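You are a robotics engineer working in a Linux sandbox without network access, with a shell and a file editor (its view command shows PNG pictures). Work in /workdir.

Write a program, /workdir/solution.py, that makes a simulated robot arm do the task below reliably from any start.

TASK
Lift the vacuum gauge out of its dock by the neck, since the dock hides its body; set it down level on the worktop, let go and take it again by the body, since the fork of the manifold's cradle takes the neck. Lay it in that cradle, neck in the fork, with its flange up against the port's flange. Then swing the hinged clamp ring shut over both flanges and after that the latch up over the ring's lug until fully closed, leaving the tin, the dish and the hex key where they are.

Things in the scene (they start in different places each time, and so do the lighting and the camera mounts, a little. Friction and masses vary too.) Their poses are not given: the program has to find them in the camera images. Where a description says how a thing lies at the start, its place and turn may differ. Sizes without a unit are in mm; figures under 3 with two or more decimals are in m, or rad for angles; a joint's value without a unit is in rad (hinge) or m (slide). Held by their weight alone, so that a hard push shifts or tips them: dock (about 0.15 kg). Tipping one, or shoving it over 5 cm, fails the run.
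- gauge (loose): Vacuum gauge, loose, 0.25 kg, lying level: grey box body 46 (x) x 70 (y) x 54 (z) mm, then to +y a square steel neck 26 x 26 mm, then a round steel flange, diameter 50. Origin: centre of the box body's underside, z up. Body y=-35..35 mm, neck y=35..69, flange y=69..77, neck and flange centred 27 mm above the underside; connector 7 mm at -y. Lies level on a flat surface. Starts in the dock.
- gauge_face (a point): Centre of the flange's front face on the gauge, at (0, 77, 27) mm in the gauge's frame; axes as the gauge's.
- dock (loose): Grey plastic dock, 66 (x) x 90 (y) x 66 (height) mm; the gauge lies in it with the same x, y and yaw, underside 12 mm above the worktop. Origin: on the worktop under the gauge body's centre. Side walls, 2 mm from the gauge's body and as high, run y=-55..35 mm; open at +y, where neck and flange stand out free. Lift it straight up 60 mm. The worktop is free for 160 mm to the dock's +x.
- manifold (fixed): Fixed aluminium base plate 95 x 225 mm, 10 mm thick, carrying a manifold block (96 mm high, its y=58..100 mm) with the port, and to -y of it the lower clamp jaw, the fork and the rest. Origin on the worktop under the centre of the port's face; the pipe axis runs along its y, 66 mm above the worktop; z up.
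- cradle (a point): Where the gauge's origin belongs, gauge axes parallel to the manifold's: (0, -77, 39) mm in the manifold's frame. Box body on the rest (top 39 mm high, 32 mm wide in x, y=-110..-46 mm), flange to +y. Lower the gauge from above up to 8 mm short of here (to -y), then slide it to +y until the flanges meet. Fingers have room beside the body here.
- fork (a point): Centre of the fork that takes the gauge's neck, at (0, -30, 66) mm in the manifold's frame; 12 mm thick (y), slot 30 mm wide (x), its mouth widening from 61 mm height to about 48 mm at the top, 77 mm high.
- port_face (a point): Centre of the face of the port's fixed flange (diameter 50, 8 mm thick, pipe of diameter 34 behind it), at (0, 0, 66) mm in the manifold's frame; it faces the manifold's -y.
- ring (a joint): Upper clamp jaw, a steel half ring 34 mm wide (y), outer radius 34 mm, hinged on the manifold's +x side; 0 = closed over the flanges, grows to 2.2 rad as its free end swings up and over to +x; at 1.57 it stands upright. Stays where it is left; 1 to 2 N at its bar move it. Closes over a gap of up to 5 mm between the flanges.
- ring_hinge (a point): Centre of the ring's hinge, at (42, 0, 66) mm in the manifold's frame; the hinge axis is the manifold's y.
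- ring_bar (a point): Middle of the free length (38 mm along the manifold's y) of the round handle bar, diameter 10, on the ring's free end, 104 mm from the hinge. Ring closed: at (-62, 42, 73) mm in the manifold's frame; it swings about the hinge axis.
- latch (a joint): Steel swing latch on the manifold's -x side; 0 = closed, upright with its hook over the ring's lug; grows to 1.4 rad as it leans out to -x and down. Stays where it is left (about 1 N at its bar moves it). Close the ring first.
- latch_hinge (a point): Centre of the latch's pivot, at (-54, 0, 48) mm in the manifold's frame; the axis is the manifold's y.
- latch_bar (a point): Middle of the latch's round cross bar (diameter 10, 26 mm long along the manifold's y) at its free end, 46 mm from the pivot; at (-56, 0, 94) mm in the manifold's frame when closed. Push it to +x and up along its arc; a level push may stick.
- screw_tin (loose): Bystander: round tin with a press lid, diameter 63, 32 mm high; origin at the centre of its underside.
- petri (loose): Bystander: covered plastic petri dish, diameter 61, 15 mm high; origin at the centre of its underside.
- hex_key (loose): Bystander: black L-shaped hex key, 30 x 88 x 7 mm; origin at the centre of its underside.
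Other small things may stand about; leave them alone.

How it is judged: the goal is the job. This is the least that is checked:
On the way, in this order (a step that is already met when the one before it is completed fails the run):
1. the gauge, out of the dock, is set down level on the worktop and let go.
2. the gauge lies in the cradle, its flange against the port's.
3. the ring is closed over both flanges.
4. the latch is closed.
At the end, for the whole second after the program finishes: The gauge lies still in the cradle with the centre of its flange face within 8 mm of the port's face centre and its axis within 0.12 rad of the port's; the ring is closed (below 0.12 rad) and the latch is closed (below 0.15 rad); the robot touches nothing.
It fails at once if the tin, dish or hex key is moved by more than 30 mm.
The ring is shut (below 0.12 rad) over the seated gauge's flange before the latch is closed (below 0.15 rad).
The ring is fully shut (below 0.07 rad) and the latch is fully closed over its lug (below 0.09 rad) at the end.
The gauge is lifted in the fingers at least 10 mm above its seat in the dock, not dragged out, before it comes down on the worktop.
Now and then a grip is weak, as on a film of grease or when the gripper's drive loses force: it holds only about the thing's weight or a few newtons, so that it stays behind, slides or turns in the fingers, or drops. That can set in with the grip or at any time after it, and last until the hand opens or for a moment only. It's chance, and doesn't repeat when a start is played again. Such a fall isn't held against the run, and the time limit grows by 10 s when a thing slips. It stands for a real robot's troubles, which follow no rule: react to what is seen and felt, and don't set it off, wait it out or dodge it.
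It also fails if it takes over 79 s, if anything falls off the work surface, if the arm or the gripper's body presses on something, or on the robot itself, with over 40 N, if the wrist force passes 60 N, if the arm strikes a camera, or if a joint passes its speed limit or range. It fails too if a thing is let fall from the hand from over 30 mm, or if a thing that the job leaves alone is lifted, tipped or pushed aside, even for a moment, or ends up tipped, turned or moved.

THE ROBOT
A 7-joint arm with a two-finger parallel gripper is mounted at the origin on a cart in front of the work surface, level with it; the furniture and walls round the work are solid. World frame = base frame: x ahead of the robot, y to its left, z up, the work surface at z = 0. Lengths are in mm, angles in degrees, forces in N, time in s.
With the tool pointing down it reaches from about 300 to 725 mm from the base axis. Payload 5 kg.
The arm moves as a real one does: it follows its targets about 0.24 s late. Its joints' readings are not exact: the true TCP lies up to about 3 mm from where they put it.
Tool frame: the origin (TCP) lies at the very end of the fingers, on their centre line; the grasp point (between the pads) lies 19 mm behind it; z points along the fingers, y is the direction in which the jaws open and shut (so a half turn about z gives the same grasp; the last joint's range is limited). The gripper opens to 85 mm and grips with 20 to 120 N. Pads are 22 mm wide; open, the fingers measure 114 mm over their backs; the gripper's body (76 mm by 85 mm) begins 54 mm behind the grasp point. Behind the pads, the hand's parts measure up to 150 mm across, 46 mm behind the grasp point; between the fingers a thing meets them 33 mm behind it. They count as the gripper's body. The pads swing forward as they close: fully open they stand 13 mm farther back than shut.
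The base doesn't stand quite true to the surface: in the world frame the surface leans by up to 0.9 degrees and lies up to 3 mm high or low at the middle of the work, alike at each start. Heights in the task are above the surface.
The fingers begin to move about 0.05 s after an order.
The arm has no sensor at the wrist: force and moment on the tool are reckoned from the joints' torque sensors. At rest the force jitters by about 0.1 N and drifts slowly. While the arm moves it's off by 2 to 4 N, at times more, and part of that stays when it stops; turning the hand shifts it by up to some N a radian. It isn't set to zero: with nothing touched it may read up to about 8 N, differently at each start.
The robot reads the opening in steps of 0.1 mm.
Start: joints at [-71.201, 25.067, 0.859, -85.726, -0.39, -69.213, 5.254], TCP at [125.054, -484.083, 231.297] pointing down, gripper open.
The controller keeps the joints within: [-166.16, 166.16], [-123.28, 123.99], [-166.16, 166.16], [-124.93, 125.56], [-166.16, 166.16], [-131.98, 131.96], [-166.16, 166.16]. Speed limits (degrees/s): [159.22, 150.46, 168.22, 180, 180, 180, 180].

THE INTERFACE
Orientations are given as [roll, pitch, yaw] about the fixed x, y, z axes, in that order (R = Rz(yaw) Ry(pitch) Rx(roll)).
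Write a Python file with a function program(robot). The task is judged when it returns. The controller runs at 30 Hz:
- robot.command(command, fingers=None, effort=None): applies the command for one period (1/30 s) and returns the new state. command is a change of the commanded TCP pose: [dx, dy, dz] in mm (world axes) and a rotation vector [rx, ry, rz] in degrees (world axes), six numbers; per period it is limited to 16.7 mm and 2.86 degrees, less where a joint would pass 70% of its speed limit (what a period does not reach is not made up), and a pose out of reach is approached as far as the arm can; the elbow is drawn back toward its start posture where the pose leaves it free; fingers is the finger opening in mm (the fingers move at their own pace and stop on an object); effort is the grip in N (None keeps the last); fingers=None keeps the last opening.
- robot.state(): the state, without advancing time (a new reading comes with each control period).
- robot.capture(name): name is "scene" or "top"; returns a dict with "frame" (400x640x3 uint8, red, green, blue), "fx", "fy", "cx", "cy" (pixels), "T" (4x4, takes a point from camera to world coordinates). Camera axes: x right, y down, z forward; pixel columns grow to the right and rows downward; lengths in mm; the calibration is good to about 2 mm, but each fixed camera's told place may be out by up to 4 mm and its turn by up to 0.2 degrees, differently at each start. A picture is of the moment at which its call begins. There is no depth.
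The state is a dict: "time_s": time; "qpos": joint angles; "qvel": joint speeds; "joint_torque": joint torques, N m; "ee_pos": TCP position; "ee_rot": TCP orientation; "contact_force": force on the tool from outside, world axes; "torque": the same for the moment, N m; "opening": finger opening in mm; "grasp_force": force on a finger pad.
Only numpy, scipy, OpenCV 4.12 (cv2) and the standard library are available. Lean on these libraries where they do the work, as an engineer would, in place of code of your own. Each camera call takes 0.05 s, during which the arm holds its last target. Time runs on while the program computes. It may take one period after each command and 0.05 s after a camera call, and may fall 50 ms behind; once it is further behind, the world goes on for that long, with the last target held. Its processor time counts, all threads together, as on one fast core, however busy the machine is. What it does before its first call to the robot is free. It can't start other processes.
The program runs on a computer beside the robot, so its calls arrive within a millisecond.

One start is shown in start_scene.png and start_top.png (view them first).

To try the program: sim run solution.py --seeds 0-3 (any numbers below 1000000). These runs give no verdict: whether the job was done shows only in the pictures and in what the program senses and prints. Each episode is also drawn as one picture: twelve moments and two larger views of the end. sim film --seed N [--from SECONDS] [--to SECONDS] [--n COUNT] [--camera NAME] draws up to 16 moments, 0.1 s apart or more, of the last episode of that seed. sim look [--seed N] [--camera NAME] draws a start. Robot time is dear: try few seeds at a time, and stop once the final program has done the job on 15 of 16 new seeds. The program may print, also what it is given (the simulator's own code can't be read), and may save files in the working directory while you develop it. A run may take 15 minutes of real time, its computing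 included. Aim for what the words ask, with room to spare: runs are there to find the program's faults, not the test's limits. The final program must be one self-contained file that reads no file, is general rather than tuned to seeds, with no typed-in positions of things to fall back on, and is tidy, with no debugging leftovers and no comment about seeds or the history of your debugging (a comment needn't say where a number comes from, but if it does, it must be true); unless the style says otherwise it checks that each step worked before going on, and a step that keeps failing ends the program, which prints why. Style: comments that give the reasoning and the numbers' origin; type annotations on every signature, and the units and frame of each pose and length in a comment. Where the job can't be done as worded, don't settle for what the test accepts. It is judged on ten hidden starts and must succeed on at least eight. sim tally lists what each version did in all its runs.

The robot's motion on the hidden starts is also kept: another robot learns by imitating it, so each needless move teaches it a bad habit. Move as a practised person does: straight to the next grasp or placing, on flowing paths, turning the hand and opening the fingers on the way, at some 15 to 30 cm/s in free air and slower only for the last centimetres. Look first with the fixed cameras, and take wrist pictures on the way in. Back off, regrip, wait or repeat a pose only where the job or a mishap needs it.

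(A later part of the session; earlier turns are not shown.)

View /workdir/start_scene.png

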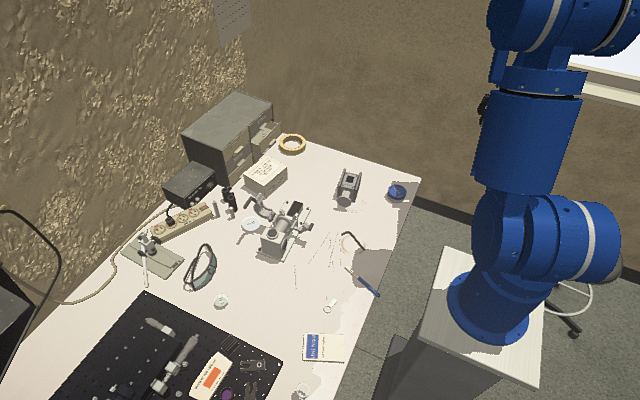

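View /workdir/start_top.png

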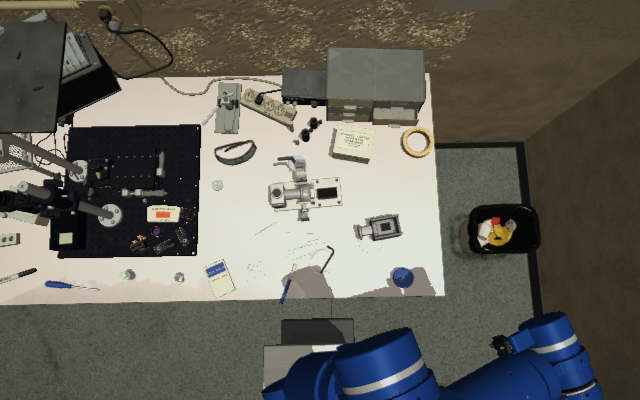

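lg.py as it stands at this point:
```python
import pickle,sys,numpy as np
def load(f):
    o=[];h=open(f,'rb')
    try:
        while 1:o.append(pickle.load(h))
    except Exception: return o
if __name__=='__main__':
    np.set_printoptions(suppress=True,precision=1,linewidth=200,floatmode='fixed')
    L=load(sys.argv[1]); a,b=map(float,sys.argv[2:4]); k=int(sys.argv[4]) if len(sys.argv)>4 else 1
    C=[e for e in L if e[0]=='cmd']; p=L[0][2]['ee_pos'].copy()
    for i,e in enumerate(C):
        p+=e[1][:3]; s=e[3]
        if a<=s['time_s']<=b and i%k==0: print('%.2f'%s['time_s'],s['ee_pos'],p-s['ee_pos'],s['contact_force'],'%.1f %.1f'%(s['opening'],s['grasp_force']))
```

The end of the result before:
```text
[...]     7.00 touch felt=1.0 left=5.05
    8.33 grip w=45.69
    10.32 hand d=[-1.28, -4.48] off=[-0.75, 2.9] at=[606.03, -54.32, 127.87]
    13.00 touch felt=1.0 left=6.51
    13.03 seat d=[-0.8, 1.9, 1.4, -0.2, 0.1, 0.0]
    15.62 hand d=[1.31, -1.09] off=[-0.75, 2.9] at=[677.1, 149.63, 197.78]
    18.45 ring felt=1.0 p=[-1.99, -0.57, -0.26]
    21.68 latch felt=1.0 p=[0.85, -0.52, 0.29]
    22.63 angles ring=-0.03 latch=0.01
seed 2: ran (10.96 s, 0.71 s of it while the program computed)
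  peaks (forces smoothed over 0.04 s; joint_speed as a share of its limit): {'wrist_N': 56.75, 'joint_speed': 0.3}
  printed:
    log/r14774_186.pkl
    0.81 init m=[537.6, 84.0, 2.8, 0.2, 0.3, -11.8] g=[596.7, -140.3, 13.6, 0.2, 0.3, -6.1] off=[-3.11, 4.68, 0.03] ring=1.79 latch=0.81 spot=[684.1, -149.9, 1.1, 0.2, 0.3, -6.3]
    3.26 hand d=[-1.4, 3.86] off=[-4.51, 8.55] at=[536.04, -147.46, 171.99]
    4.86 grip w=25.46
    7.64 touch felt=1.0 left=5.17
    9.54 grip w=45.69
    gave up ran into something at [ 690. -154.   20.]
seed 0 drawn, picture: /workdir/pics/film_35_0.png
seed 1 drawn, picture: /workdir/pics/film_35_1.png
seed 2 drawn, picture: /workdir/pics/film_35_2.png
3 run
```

View /workdir/pics/film_35_0.png

```bash
cd /workdir; python3 lg.py log/r14774_186.pkl 7.4 11 2; echo; python3 lg.py log/r14774_522.pkl 10.5 23 3
```

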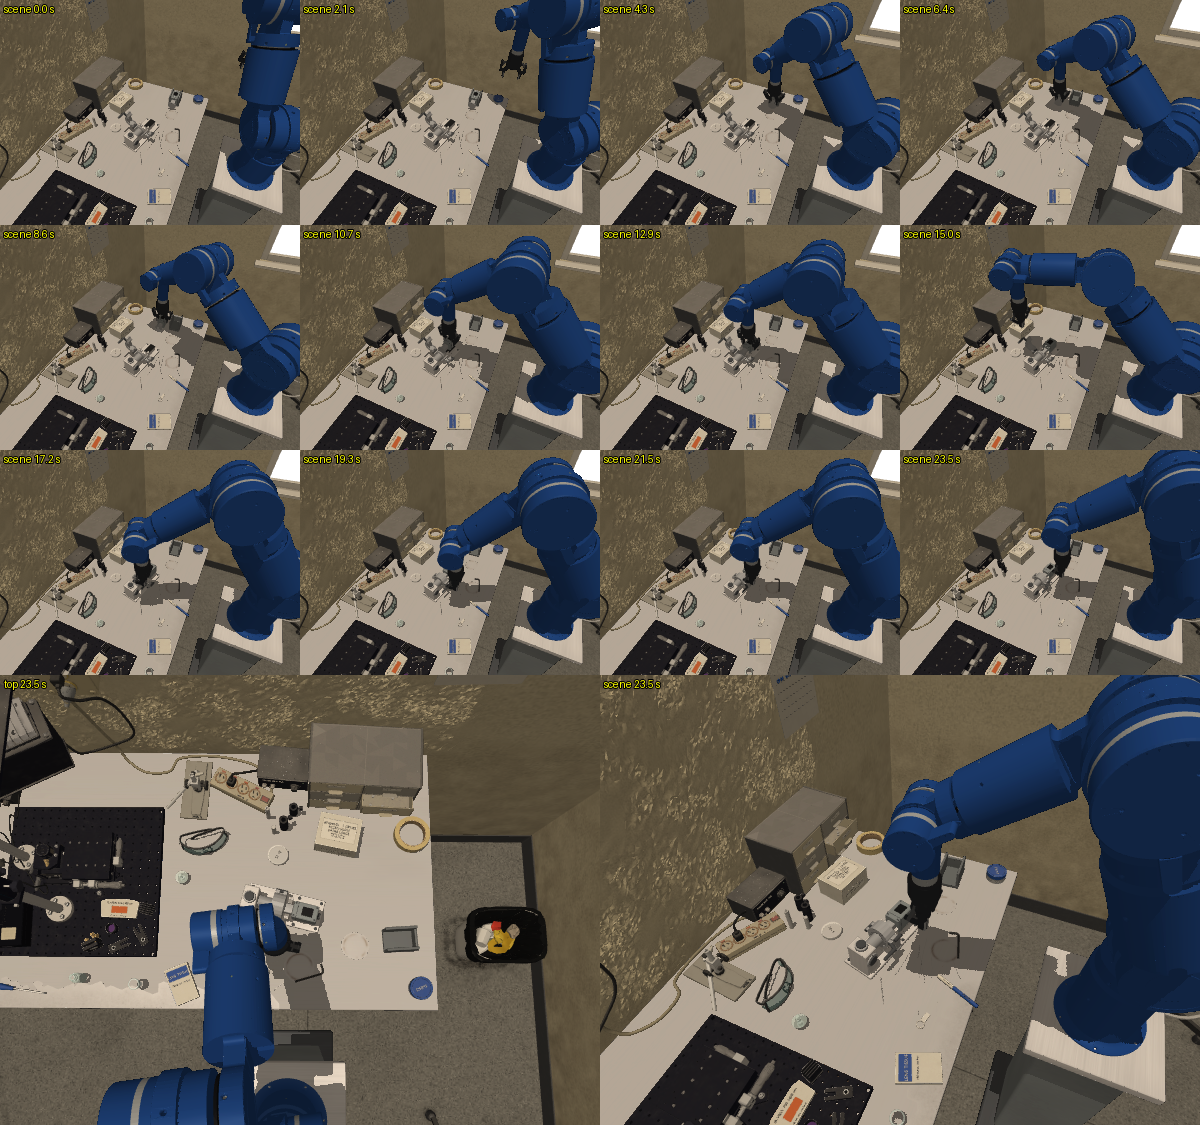

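```text
7.44 [ 694.6 -107.6   20.7] [-0.2  0.7 -2.4] [-1.6 -0.0 -3.6] 25.5 27.4
7.51 [ 694.6 -107.7   20.2] [-0.2  0.8 -2.2] [-1.9  0.0 -4.1] 25.5 27.4
7.58 [ 694.5 -107.7   19.7] [-0.1  0.8 -2.0] [-1.9 -0.1 -3.9] 25.5 27.4
7.64 [ 694.5 -107.7   19.3] [-0.1  0.9 -2.0] [-2.7  1.1  3.0] 25.5 28.3
7.71 [ 694.6 -107.8   19.3] [-0.1  0.1  1.1] [-2.9  1.9  8.1] 25.5 29.0
7.78 [ 694.5 -107.8   19.2] [-0.0  0.1  1.1] [-1.5  0.1 -1.3] 31.4 0.0
7.84 [ 694.5 -107.8   19.2] [-0.0  0.1  1.1] [-2.0 -0.1 -1.5] 41.3 0.0
7.91 [ 694.5 -107.8   19.2] [0.0 0.1 1.1] [-5.4  0.5  0.2] 51.2 0.9
7.97 [ 694.3 -107.8   19.1] [0.2 0.1 1.2] [-18.9   2.4   3.4] 60.8 6.2
8.04 [ 694.3 -107.8   19.2] [-0.0 -1.7  1.1] [-17.2   2.4   4.9] 65.8 6.7
8.11 [ 694.3 -107.8   19.2] [-0.6 -7.0  1.0] [-17.1   2.4   5.0] 65.9 6.6
8.18 [ 694.3 -107.9   19.2] [ -1.6 -15.6   0.7] [-16.6   6.6   5.2] 65.9 6.9
8.24 [ 694.2 -109.3   19.2] [ -2.7 -24.2   0.4] [-11.3  14.1   7.2] 65.9 6.9
8.31 [ 693.7 -112.9   19.3] [ -3.3 -30.3   0.1] [-6.5 15.6 10.1] 65.9 7.6
8.38 [ 692.8 -118.9   19.3] [ -3.2 -31.1  -0.2] [-8.9 17.8 12.5] 66.1 9.0
8.44 [ 692.1 -126.5   19.4] [ -2.9 -26.7  -0.4] [-7.4 22.0 17.9] 66.1 12.2
8.51 [ 691.2 -134.1   19.6] [ -2.0 -19.4  -0.5] [-11.1  25.4  23.1] 66.1 15.2
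8.57 [ 690.4 -140.2   19.6] [ -1.2 -13.4  -0.6] [-13.8  32.6  28.0] 66.1 18.6
8.64 [ 689.9 -144.2   19.6] [-0.7 -9.4 -0.6] [-14.5  31.9  30.0] 66.1 19.5
8.71 [ 689.5 -146.4   19.7] [-0.3 -7.2 -0.6] [-14.9  34.4  30.7] 66.1 19.9
8.78 [ 689.5 -147.1   19.7] [-0.2 -6.5 -0.6] [-15.2  36.2  31.9] 66.1 20.7
8.84 [ 689.5 -147.2   19.7] [-0.2 -6.4 -0.6] [-15.6  35.5  32.5] 66.1 21.0
8.91 [ 689.5 -147.2   19.7] [-0.2 -6.4 -0.6] [-15.6  37.0  32.3] 66.1 21.1
8.97 [ 689.4 -147.3   19.6] [-0.2 -6.3 -0.6] [-15.4  37.7  32.7] 66.1 21.3
9.04 [ 689.4 -147.3   19.6] [-0.2 -6.3 -0.6] [-15.6  37.8  32.7] 66.1 21.4
9.11 [ 689.4 -147.3   19.6] [-0.2 -6.3 -0.6] [-15.9  38.4  32.8] 66.1 21.5
9.18 [ 689.4 -147.3   19.6] [-0.2 -6.3 -0.6] [-15.8  38.4  32.8] 66.1 21.5
9.24 [ 689.4 -147.3   19.6] [-0.2 -6.3 -0.6] [-15.8  38.4  32.7] 66.1 21.5
9.31 [ 689.4 -147.3   19.6] [-0.2 -6.3 -0.6] [-15.7  38.5  32.8] 66.1 21.5
9.38 [ 690.0 -149.8   20.3] [-0.8 -3.8 -1.2] [ 3.5  5.8 21.9] 60.3 10.4
9.44 [ 690.1 -152.8   20.7] [-0.9 -0.8 -1.6] [ 1.7 -1.4  6.2] 50.5 3.0
9.51 [ 689.7 -154.1   20.4] [-0.5  0.5 -1.4] [-1.6  8.6 30.4] 45.7 30.2
9.57 [ 689.6 -154.4   20.4] [-0.4  0.8 -0.9] [-1.7  7.8 33.8] 45.7 30.5

10.53 [606.1   0.6 125.7] [-1.1 26.6 -9.9] [ 0.1  0.6 -2.8] 45.7 27.1
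10.63 [606.4  15.3 123.1] [ -1.9  15.3 -16.2] [ 0.9 -1.0 -3.8] 45.7 27.1
10.73 [606.9  25.6 120.0] [ -2.5   5.3 -20.1] [ 1.4 -1.5 -3.1] 45.7 27.1
10.83 [607.0  29.6 115.0] [ -2.6   1.3 -22.1] [ 2.0 -1.3 -2.5] 45.7 27.1
10.93 [606.1  28.9 106.3] [ -1.7   2.0 -20.4] [ 1.4 -2.1 -3.8] 45.7 27.1
11.08 [604.5  28.4  92.8] [ -0.1   2.5 -16.7] [ 1.2 -0.6 -3.6] 45.7 27.1
11.18 [604.8  29.2  86.1] [ -0.4   1.7 -15.3] [ 1.3 -1.3 -3.3] 45.7 27.1
11.28 [604.9  29.4  79.7] [ -0.4   1.5 -12.4] [ 0.5 -3.5 -4.0] 45.7 27.1
11.38 [604.6  29.6  74.1] [ -0.1   1.3 -10.3] [ 1.7 -1.9 -3.3] 45.7 27.1
11.53 [604.5  30.1  67.9] [-0.1  0.8 -5.9] [ 1.8 -3.3 -3.1] 45.7 27.1
11.63 [604.4  30.3  65.1] [-0.0  0.6 -4.2] [ 1.3 -2.6 -3.5] 45.7 27.1
11.73 [604.5  30.5  63.5] [-0.2  0.8 -2.6] [ 1.3 -2.9 -4.3] 45.7 27.1
11.83 [604.5  30.6  62.5] [-0.3  1.4 -1.6] [ 0.9 -3.3 -3.9] 45.7 27.1
11.93 [604.4  30.9  62.0] [-0.4  1.9 -1.1] [ 1.1 -3.5 -4.0] 45.7 27.1
12.03 [604.1  31.5  61.8] [-0.3  2.0 -0.8] [ 1.4 -3.9 -4.0] 45.7 27.1
12.13 [603.9  32.3  61.6] [-0.3  2.1 -0.6] [ 1.0 -3.9 -3.8] 45.7 27.1
12.23 [603.6  33.1  61.4] [-0.2  2.1 -0.5] [ 0.8 -3.4 -3.7] 45.7 27.1
12.33 [603.4  33.8  61.3] [-0.1  2.1 -0.4] [ 1.1 -3.9 -3.3] 45.7 27.1
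12.43 [603.1  34.5  61.3] [-0.0  2.1 -0.3] [ 0.5 -4.1 -2.9] 45.7 27.1
12.53 [602.9  35.3  61.2] [ 0.0  2.2 -0.3] [ 0.6 -3.5 -2.7] 45.7 27.1
12.63 [602.7  36.1  61.2] [ 0.1  2.2 -0.2] [ 0.3 -3.0 -2.0] 45.7 27.1
12.73 [602.5  36.8  61.2] [ 0.1  2.2 -0.2] [ 0.1 -2.9 -1.8] 45.7 27.1
12.83 [602.3  37.6  61.2] [ 0.1  2.2 -0.2] [ 0.1 -3.0 -2.3] 45.7 27.1
12.93 [602.1  38.1  61.2] [ 0.1  2.5 -0.2] [ 1.0 -6.9 -2.4] 45.7 27.1
13.03 [602.0  38.0  61.3] [ 0.3 -1.0 -0.0] [ 2.9 -9.6 -2.7] 45.7 27.0
13.13 [601.6  38.4  61.3] [ 0.6 -1.4 -0.0] [-0.0 -3.5  0.9] 51.6 0.0
13.23 [601.5  38.8  61.2] [ 0.7 -1.7  0.5] [-0.2 -3.2  0.7] 65.3 0.0
13.33 [601.4  38.9  61.2] [ 0.7 -1.6  7.2] [ 0.1 -2.7  0.7] 66.1 0.0
13.43 [601.4  38.1  61.4] [ 0.5 -0.4 21.7] [-0.0 -2.8  0.9] 66.1 0.0
13.53 [600.2  37.5  64.7] [ 1.6  0.7 36.9] [ 0.5 -2.4 -0.4] 66.1 0.0
13.63 [600.1  36.9  77.4] [ 1.9  1.8 35.6] [ 0.1 -2.7 -1.6] 66.1 0.0
13.73 [602.4  36.2  95.3] [ 1.5  3.3 23.3] [-0.0 -0.3 -1.4] 60.2 0.0
13.83 [604.1  35.9 109.6] [ 3.8  4.9 13.1] [ 1.2 -1.2 -1.7] 45.4 0.0
13.93 [605.0  39.6 117.0] [ 8.7  3.2 11.6] [-0.5 -0.3 -3.2] 30.3 0.0
14.03 [607.8  42.1 122.0] [12.4  2.9 13.0] [-0.1 -0.7 -1.4] 15.3 0.0
14.13 [612.4  43.9 127.6] [14.2  3.2 13.9] [ 0.4 -0.7 -1.1] 0.8 0.0
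14.23 [618.3  45.9 134.4] [14.8  3.4 13.6] [ 1.9  0.4 -0.7] 0.0 0.0
14.33 [624.8  48.1 142.2] [14.7  3.4 12.3] [ 0.2 -1.1 -0.3] 0.0 0.0
14.43 [631.7  50.3 150.9] [14.2  3.4 10.0] [ 0.3  0.4 -2.7] 0.0 0.0
14.53 [638.8  52.5 160.0] [13.6  3.4  7.5] [ 1.5  1.2 -1.3] 0.0 0.0
14.63 [645.3  54.7 167.2] [13.6  3.3  6.8] [ 1.8  2.3 -0.7] 0.0 0.0
14.73 [651.6  56.9 173.4] [13.8  3.3  7.1] [2.2 1.2 0.4] 0.0 0.0
14.83 [657.9  59.1 179.7] [13.8  3.7  7.1] [ 2.1  3.2 -0.8] 0.0 0.0
14.93 [664.3  61.4 186.3] [12.0  8.5  5.5] [-0.7  3.5 -0.0] 0.0 0.0
15.03 [670.5  65.3 192.3] [ 8.6 17.1  2.6] [ 1.3  1.7 -0.8] 0.0 0.0
15.13 [675.6  69.5 197.0] [ 4.7 31.4 -0.3] [0.6 0.3 1.0] 0.0 0.0
15.23 [679.2  78.3 200.5] [ 0.7 48.3 -3.3] [ 1.0  2.1 -2.1] 0.0 0.0
15.33 [681.1  94.8 202.4] [-1.9 53.2 -5.8] [ 1.1  1.5 -1.7] 0.0 0.0
15.43 [680.9 117.9 201.6] [ -2.9  43.2 -10.8] [2.2 3.1 0.2] 0.0 0.0
15.53 [679.1 140.3 199.3] [ -2.8  27.4 -19.9] [ 1.3  3.7 -1.0] 0.0 0.0
15.68 [677.5 161.5 189.7] [ -4.1   7.1 -26.3] [-0.0  4.7 -1.1] 0.0 0.0
15.78 [678.1 163.9 180.2] [-13.9   2.6 -21.1] [-0.1  4.3 -1.7] 0.0 0.0
15.88 [672.4 164.3 168.1] [-18.8  -0.2  -8.1] [-0.5  4.1 -0.1] 0.0 0.0
15.98 [662.9 163.1 156.9] [-20.1  -1.4   3.9] [-0.9  3.3 -1.7] 0.0 0.0
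16.08 [653.8 161.5 153.4] [-22.0  -2.3   7.7] [0.8 2.3 1.0] 0.0 0.5
16.18 [644.6 159.6 154.3] [-25.4  -3.3   6.1] [0.5 2.5 0.5] 0.0 0.4
16.28 [634.1 157.4 154.9] [-27.5  -4.0   4.6] [1.3 4.1 0.2] 0.0 0.4
16.38 [622.2 154.7 154.6] [-28.3  -4.2   4.1] [ 1.3  2.0 -1.3] 0.0 0.4
16.48 [609.8 152.0 154.0] [-28.5  -4.2   3.8] [ 1.4  2.8 -2.0] 0.0 0.4
16.58 [597.3 149.1 153.4] [-28.7  -4.3   3.3] [ 1.8  3.9 -0.8] 0.0 0.5
16.68 [584.8 146.3 152.7] [-27.7  -4.0  -0.8] [0.8 3.8 0.0] 0.0 0.6
16.78 [572.7 143.6 151.1] [-24.9  -3.4  -7.8] [ 1.0  2.3 -0.2] 0.0 0.2
16.88 [561.7 141.0 147.1] [-22.3  -2.7 -13.6] [ 1.3  3.6 -0.3] 0.0 0.2
16.98 [551.7 138.8 140.3] [-19.5  -2.0 -17.4] [-0.4  2.7  0.5] 0.0 0.1
17.08 [542.7 136.8 131.4] [-16.4  -1.3 -20.1] [1.1 3.0 0.2] 0.0 0.1
17.18 [535.0 135.1 121.5] [-13.1  -0.5 -21.7] [0.3 5.6 0.3] 0.0 0.1
17.28 [529.2 133.8 112.7] [ -9.1   0.4 -18.8] [0.9 4.2 0.9] 0.0 0.1
17.38 [525.5 132.9 106.0] [ -6.4   1.0 -16.0] [ 1.8  3.9 -1.3] 0.0 0.1
17.48 [523.0 133.1  99.7] [ -5.0   0.7 -13.5] [ 1.8  3.9 -0.1] 0.0 0.1
17.58 [520.8 133.4  93.7] [-3.2  0.3 -9.3] [ 1.8  4.0 -0.3] 0.0 0.1
17.68 [519.0 133.4  89.0] [-1.4  0.3 -5.1] [ 0.8  4.1 -1.4] 0.0 0.1
17.78 [518.2 133.3  86.5] [-0.6  0.4 -3.1] [ 1.2  5.7 -0.6] 0.0 0.1
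17.88 [518.1 133.3  85.4] [-0.5  0.4 -2.5] [1.0 5.4 0.2] 0.0 0.1
17.98 [518.0 133.3  84.6] [-0.3  0.4 -2.2] [ 0.5  5.4 -0.1] 0.0 0.1
18.08 [517.6 133.3  83.8] [ 0.1  0.4 -1.9] [ 0.7  5.3 -0.1] 0.0 0.1
18.18 [517.0 133.1  82.9] [ 0.7  0.6 -1.5] [1.0 4.7 0.5] 0.0 0.1
18.28 [516.4 132.9  82.0] [ 1.2  0.8 -1.1] [1.2 4.2 0.8] 0.0 0.1
18.38 [515.9 132.7  81.2] [ 1.8  0.9 -0.8] [1.5 4.4 2.0] 0.0 0.7
18.48 [515.8 132.7  80.7] [-0.1  0.0  2.7] [2.1 4.9 9.0] -0.0 4.4
18.58 [515.6 132.6  80.9] [-2.5 -0.2  8.6] [5.3 5.2 5.4] -0.0 2.6
18.68 [515.0 132.5  81.0] [-9.0 -2.0 12.7] [4.5 4.0 3.7] -0.0 1.9
18.78 [514.0 132.8  83.9] [-21.6  -6.5   9.1] [ 1.3  3.8 -1.0] 0.0 0.0
18.88 [504.7 130.0  88.1] [-29.9  -9.2   3.8] [2.3 2.3 0.0] 0.0 0.0
18.98 [491.6 125.8  90.6] [-26.0 -11.4  -2.5] [2.4 1.8 0.7] 0.0 0.0
19.08 [479.5 120.9  91.0] [-16.0 -15.5 -10.6] [ 1.0  1.4 -0.4] 0.0 0.0
19.18 [471.4 115.1  88.3] [ -4.5 -20.1 -18.2] [0.2 2.3 0.8] 0.0 0.0
19.28 [469.0 109.7  83.5] [  0.9 -24.1 -22.8] [ 2.1  3.0 -0.4] 0.0 0.0
19.38 [470.7 101.1  77.0] [  2.3 -19.7 -19.7] [ 3.2  3.5 -1.0] 0.0 0.0
19.48 [471.5  91.0  68.0] [ 6.6 -9.3 -8.1] [ 1.9  0.9 -1.0] 0.0 0.0
19.58 [470.1  83.7  60.9] [12.7 -0.9  2.4] [ 0.6  1.3 -1.5] 0.0 0.0
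19.68 [474.4  82.1  59.8] [12.4  1.6  8.0] [-1.4  1.9 -0.7] 0.0 0.0
19.78 [482.3  83.2  63.7] [8.1 1.2 8.8] [-0.3  1.7 -1.2] 0.0 0.0
19.88 [486.1  83.7  67.8] [8.3 1.7 9.0] [-2.2  2.4 -1.8] 0.0 0.9
19.98 [489.5  83.9  71.7] [9.2 2.5 9.2] [-0.7  2.8 -1.6] 0.0 0.4
20.08 [493.6  84.0  76.1] [9.8 3.4 8.4] [-1.3  2.0 -2.2] 0.0 0.3
20.18 [498.2  84.2  80.7] [10.1  4.3  6.8] [-0.3  2.5 -1.9] 0.0 0.3
20.28 [503.0  84.4  84.9] [8.5 4.8 4.2] [-0.5  2.3 -2.3] 0.0 0.3
20.38 [506.9  86.2  87.2] [6.9 3.5 2.7] [ 0.7  2.6 -2.1] -0.0 0.4
20.48 [509.9  88.5  88.3] [4.5 1.3 1.6] [ 0.4  1.9 -2.5] -0.0 0.4
20.58 [512.0  89.2  89.1] [2.8 0.7 0.8] [ 1.1  1.8 -1.7] -0.0 0.3
20.68 [513.2  89.4  89.6] [2.1 0.6 0.3] [ 0.7  1.4 -1.1] 0.0 0.3
20.78 [514.1  89.6  90.0] [ 1.7  0.6 -0.1] [ 0.4  0.8 -0.9] 0.0 0.3
20.88 [515.0  89.8  90.2] [ 1.3  0.5 -0.3] [ 0.3  1.0 -1.5] 0.0 0.3
20.98 [515.7  89.9  90.3] [ 1.1  0.4 -0.4] [0.2 1.2 0.2] 0.0 0.4
21.08 [516.4  90.1  90.2] [ 0.9  0.4 -0.4] [0.2 0.8 0.1] 0.0 0.4
21.18 [517.0  90.2  90.2] [ 0.8  0.3 -0.3] [ 0.8  0.4 -0.3] 0.0 0.4
21.28 [517.5  90.4  90.1] [ 0.7  0.3 -0.3] [ 0.8  0.6 -0.3] 0.0 0.4
21.38 [517.8  90.4  90.2] [ 0.9  0.4 -0.3] [-1.0  1.8 -0.4] -0.0 1.0
21.48 [518.0  90.0  90.2] [ 1.2  0.9 -0.3] [-3.2  4.1 -0.7] -0.0 1.8
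21.58 [518.0  90.2  90.2] [ 1.6  0.8 -0.3] [-4.0  2.0  0.7] 0.0 2.8
21.68 [518.2  90.2  90.2] [-2.0 -0.5  0.0] [-6.4  2.3  2.7] -0.0 3.7
21.78 [518.1  90.2  90.1] [-5.7 -1.2  1.3] [-4.9  2.7  2.8] -0.0 3.1
21.88 [517.6  90.0  90.1] [-13.2  -3.6   6.0] [2.6 2.2 0.2] 0.0 0.0
21.98 [511.1  88.0  89.4] [-12.0  -7.8  16.5] [ 0.1  1.6 -3.1] 0.0 0.0
22.08 [504.0  84.6  93.9] [-10.1 -14.9  28.4] [ 1.3  2.3 -2.1] 0.0 0.0
22.18 [502.1  81.7 105.8] [-13.1 -22.0  32.2] [ 1.4  4.5 -1.2] 0.0 0.0
22.28 [497.5  74.4 121.3] [-11.5 -20.6  25.9] [1.6 2.6 0.6] 0.0 0.0
22.38 [493.8  64.8 135.2] [ -8.6 -12.7  14.7] [1.6 3.6 0.8] 0.0 0.0
22.48 [490.7  57.4 144.1] [-5.6 -5.2  5.8] [1.2 3.2 0.2] 0.0 0.0
22.58 [488.3  54.0 147.7] [-3.2 -1.8  2.2] [0.5 4.1 1.0] 0.0 0.0
```

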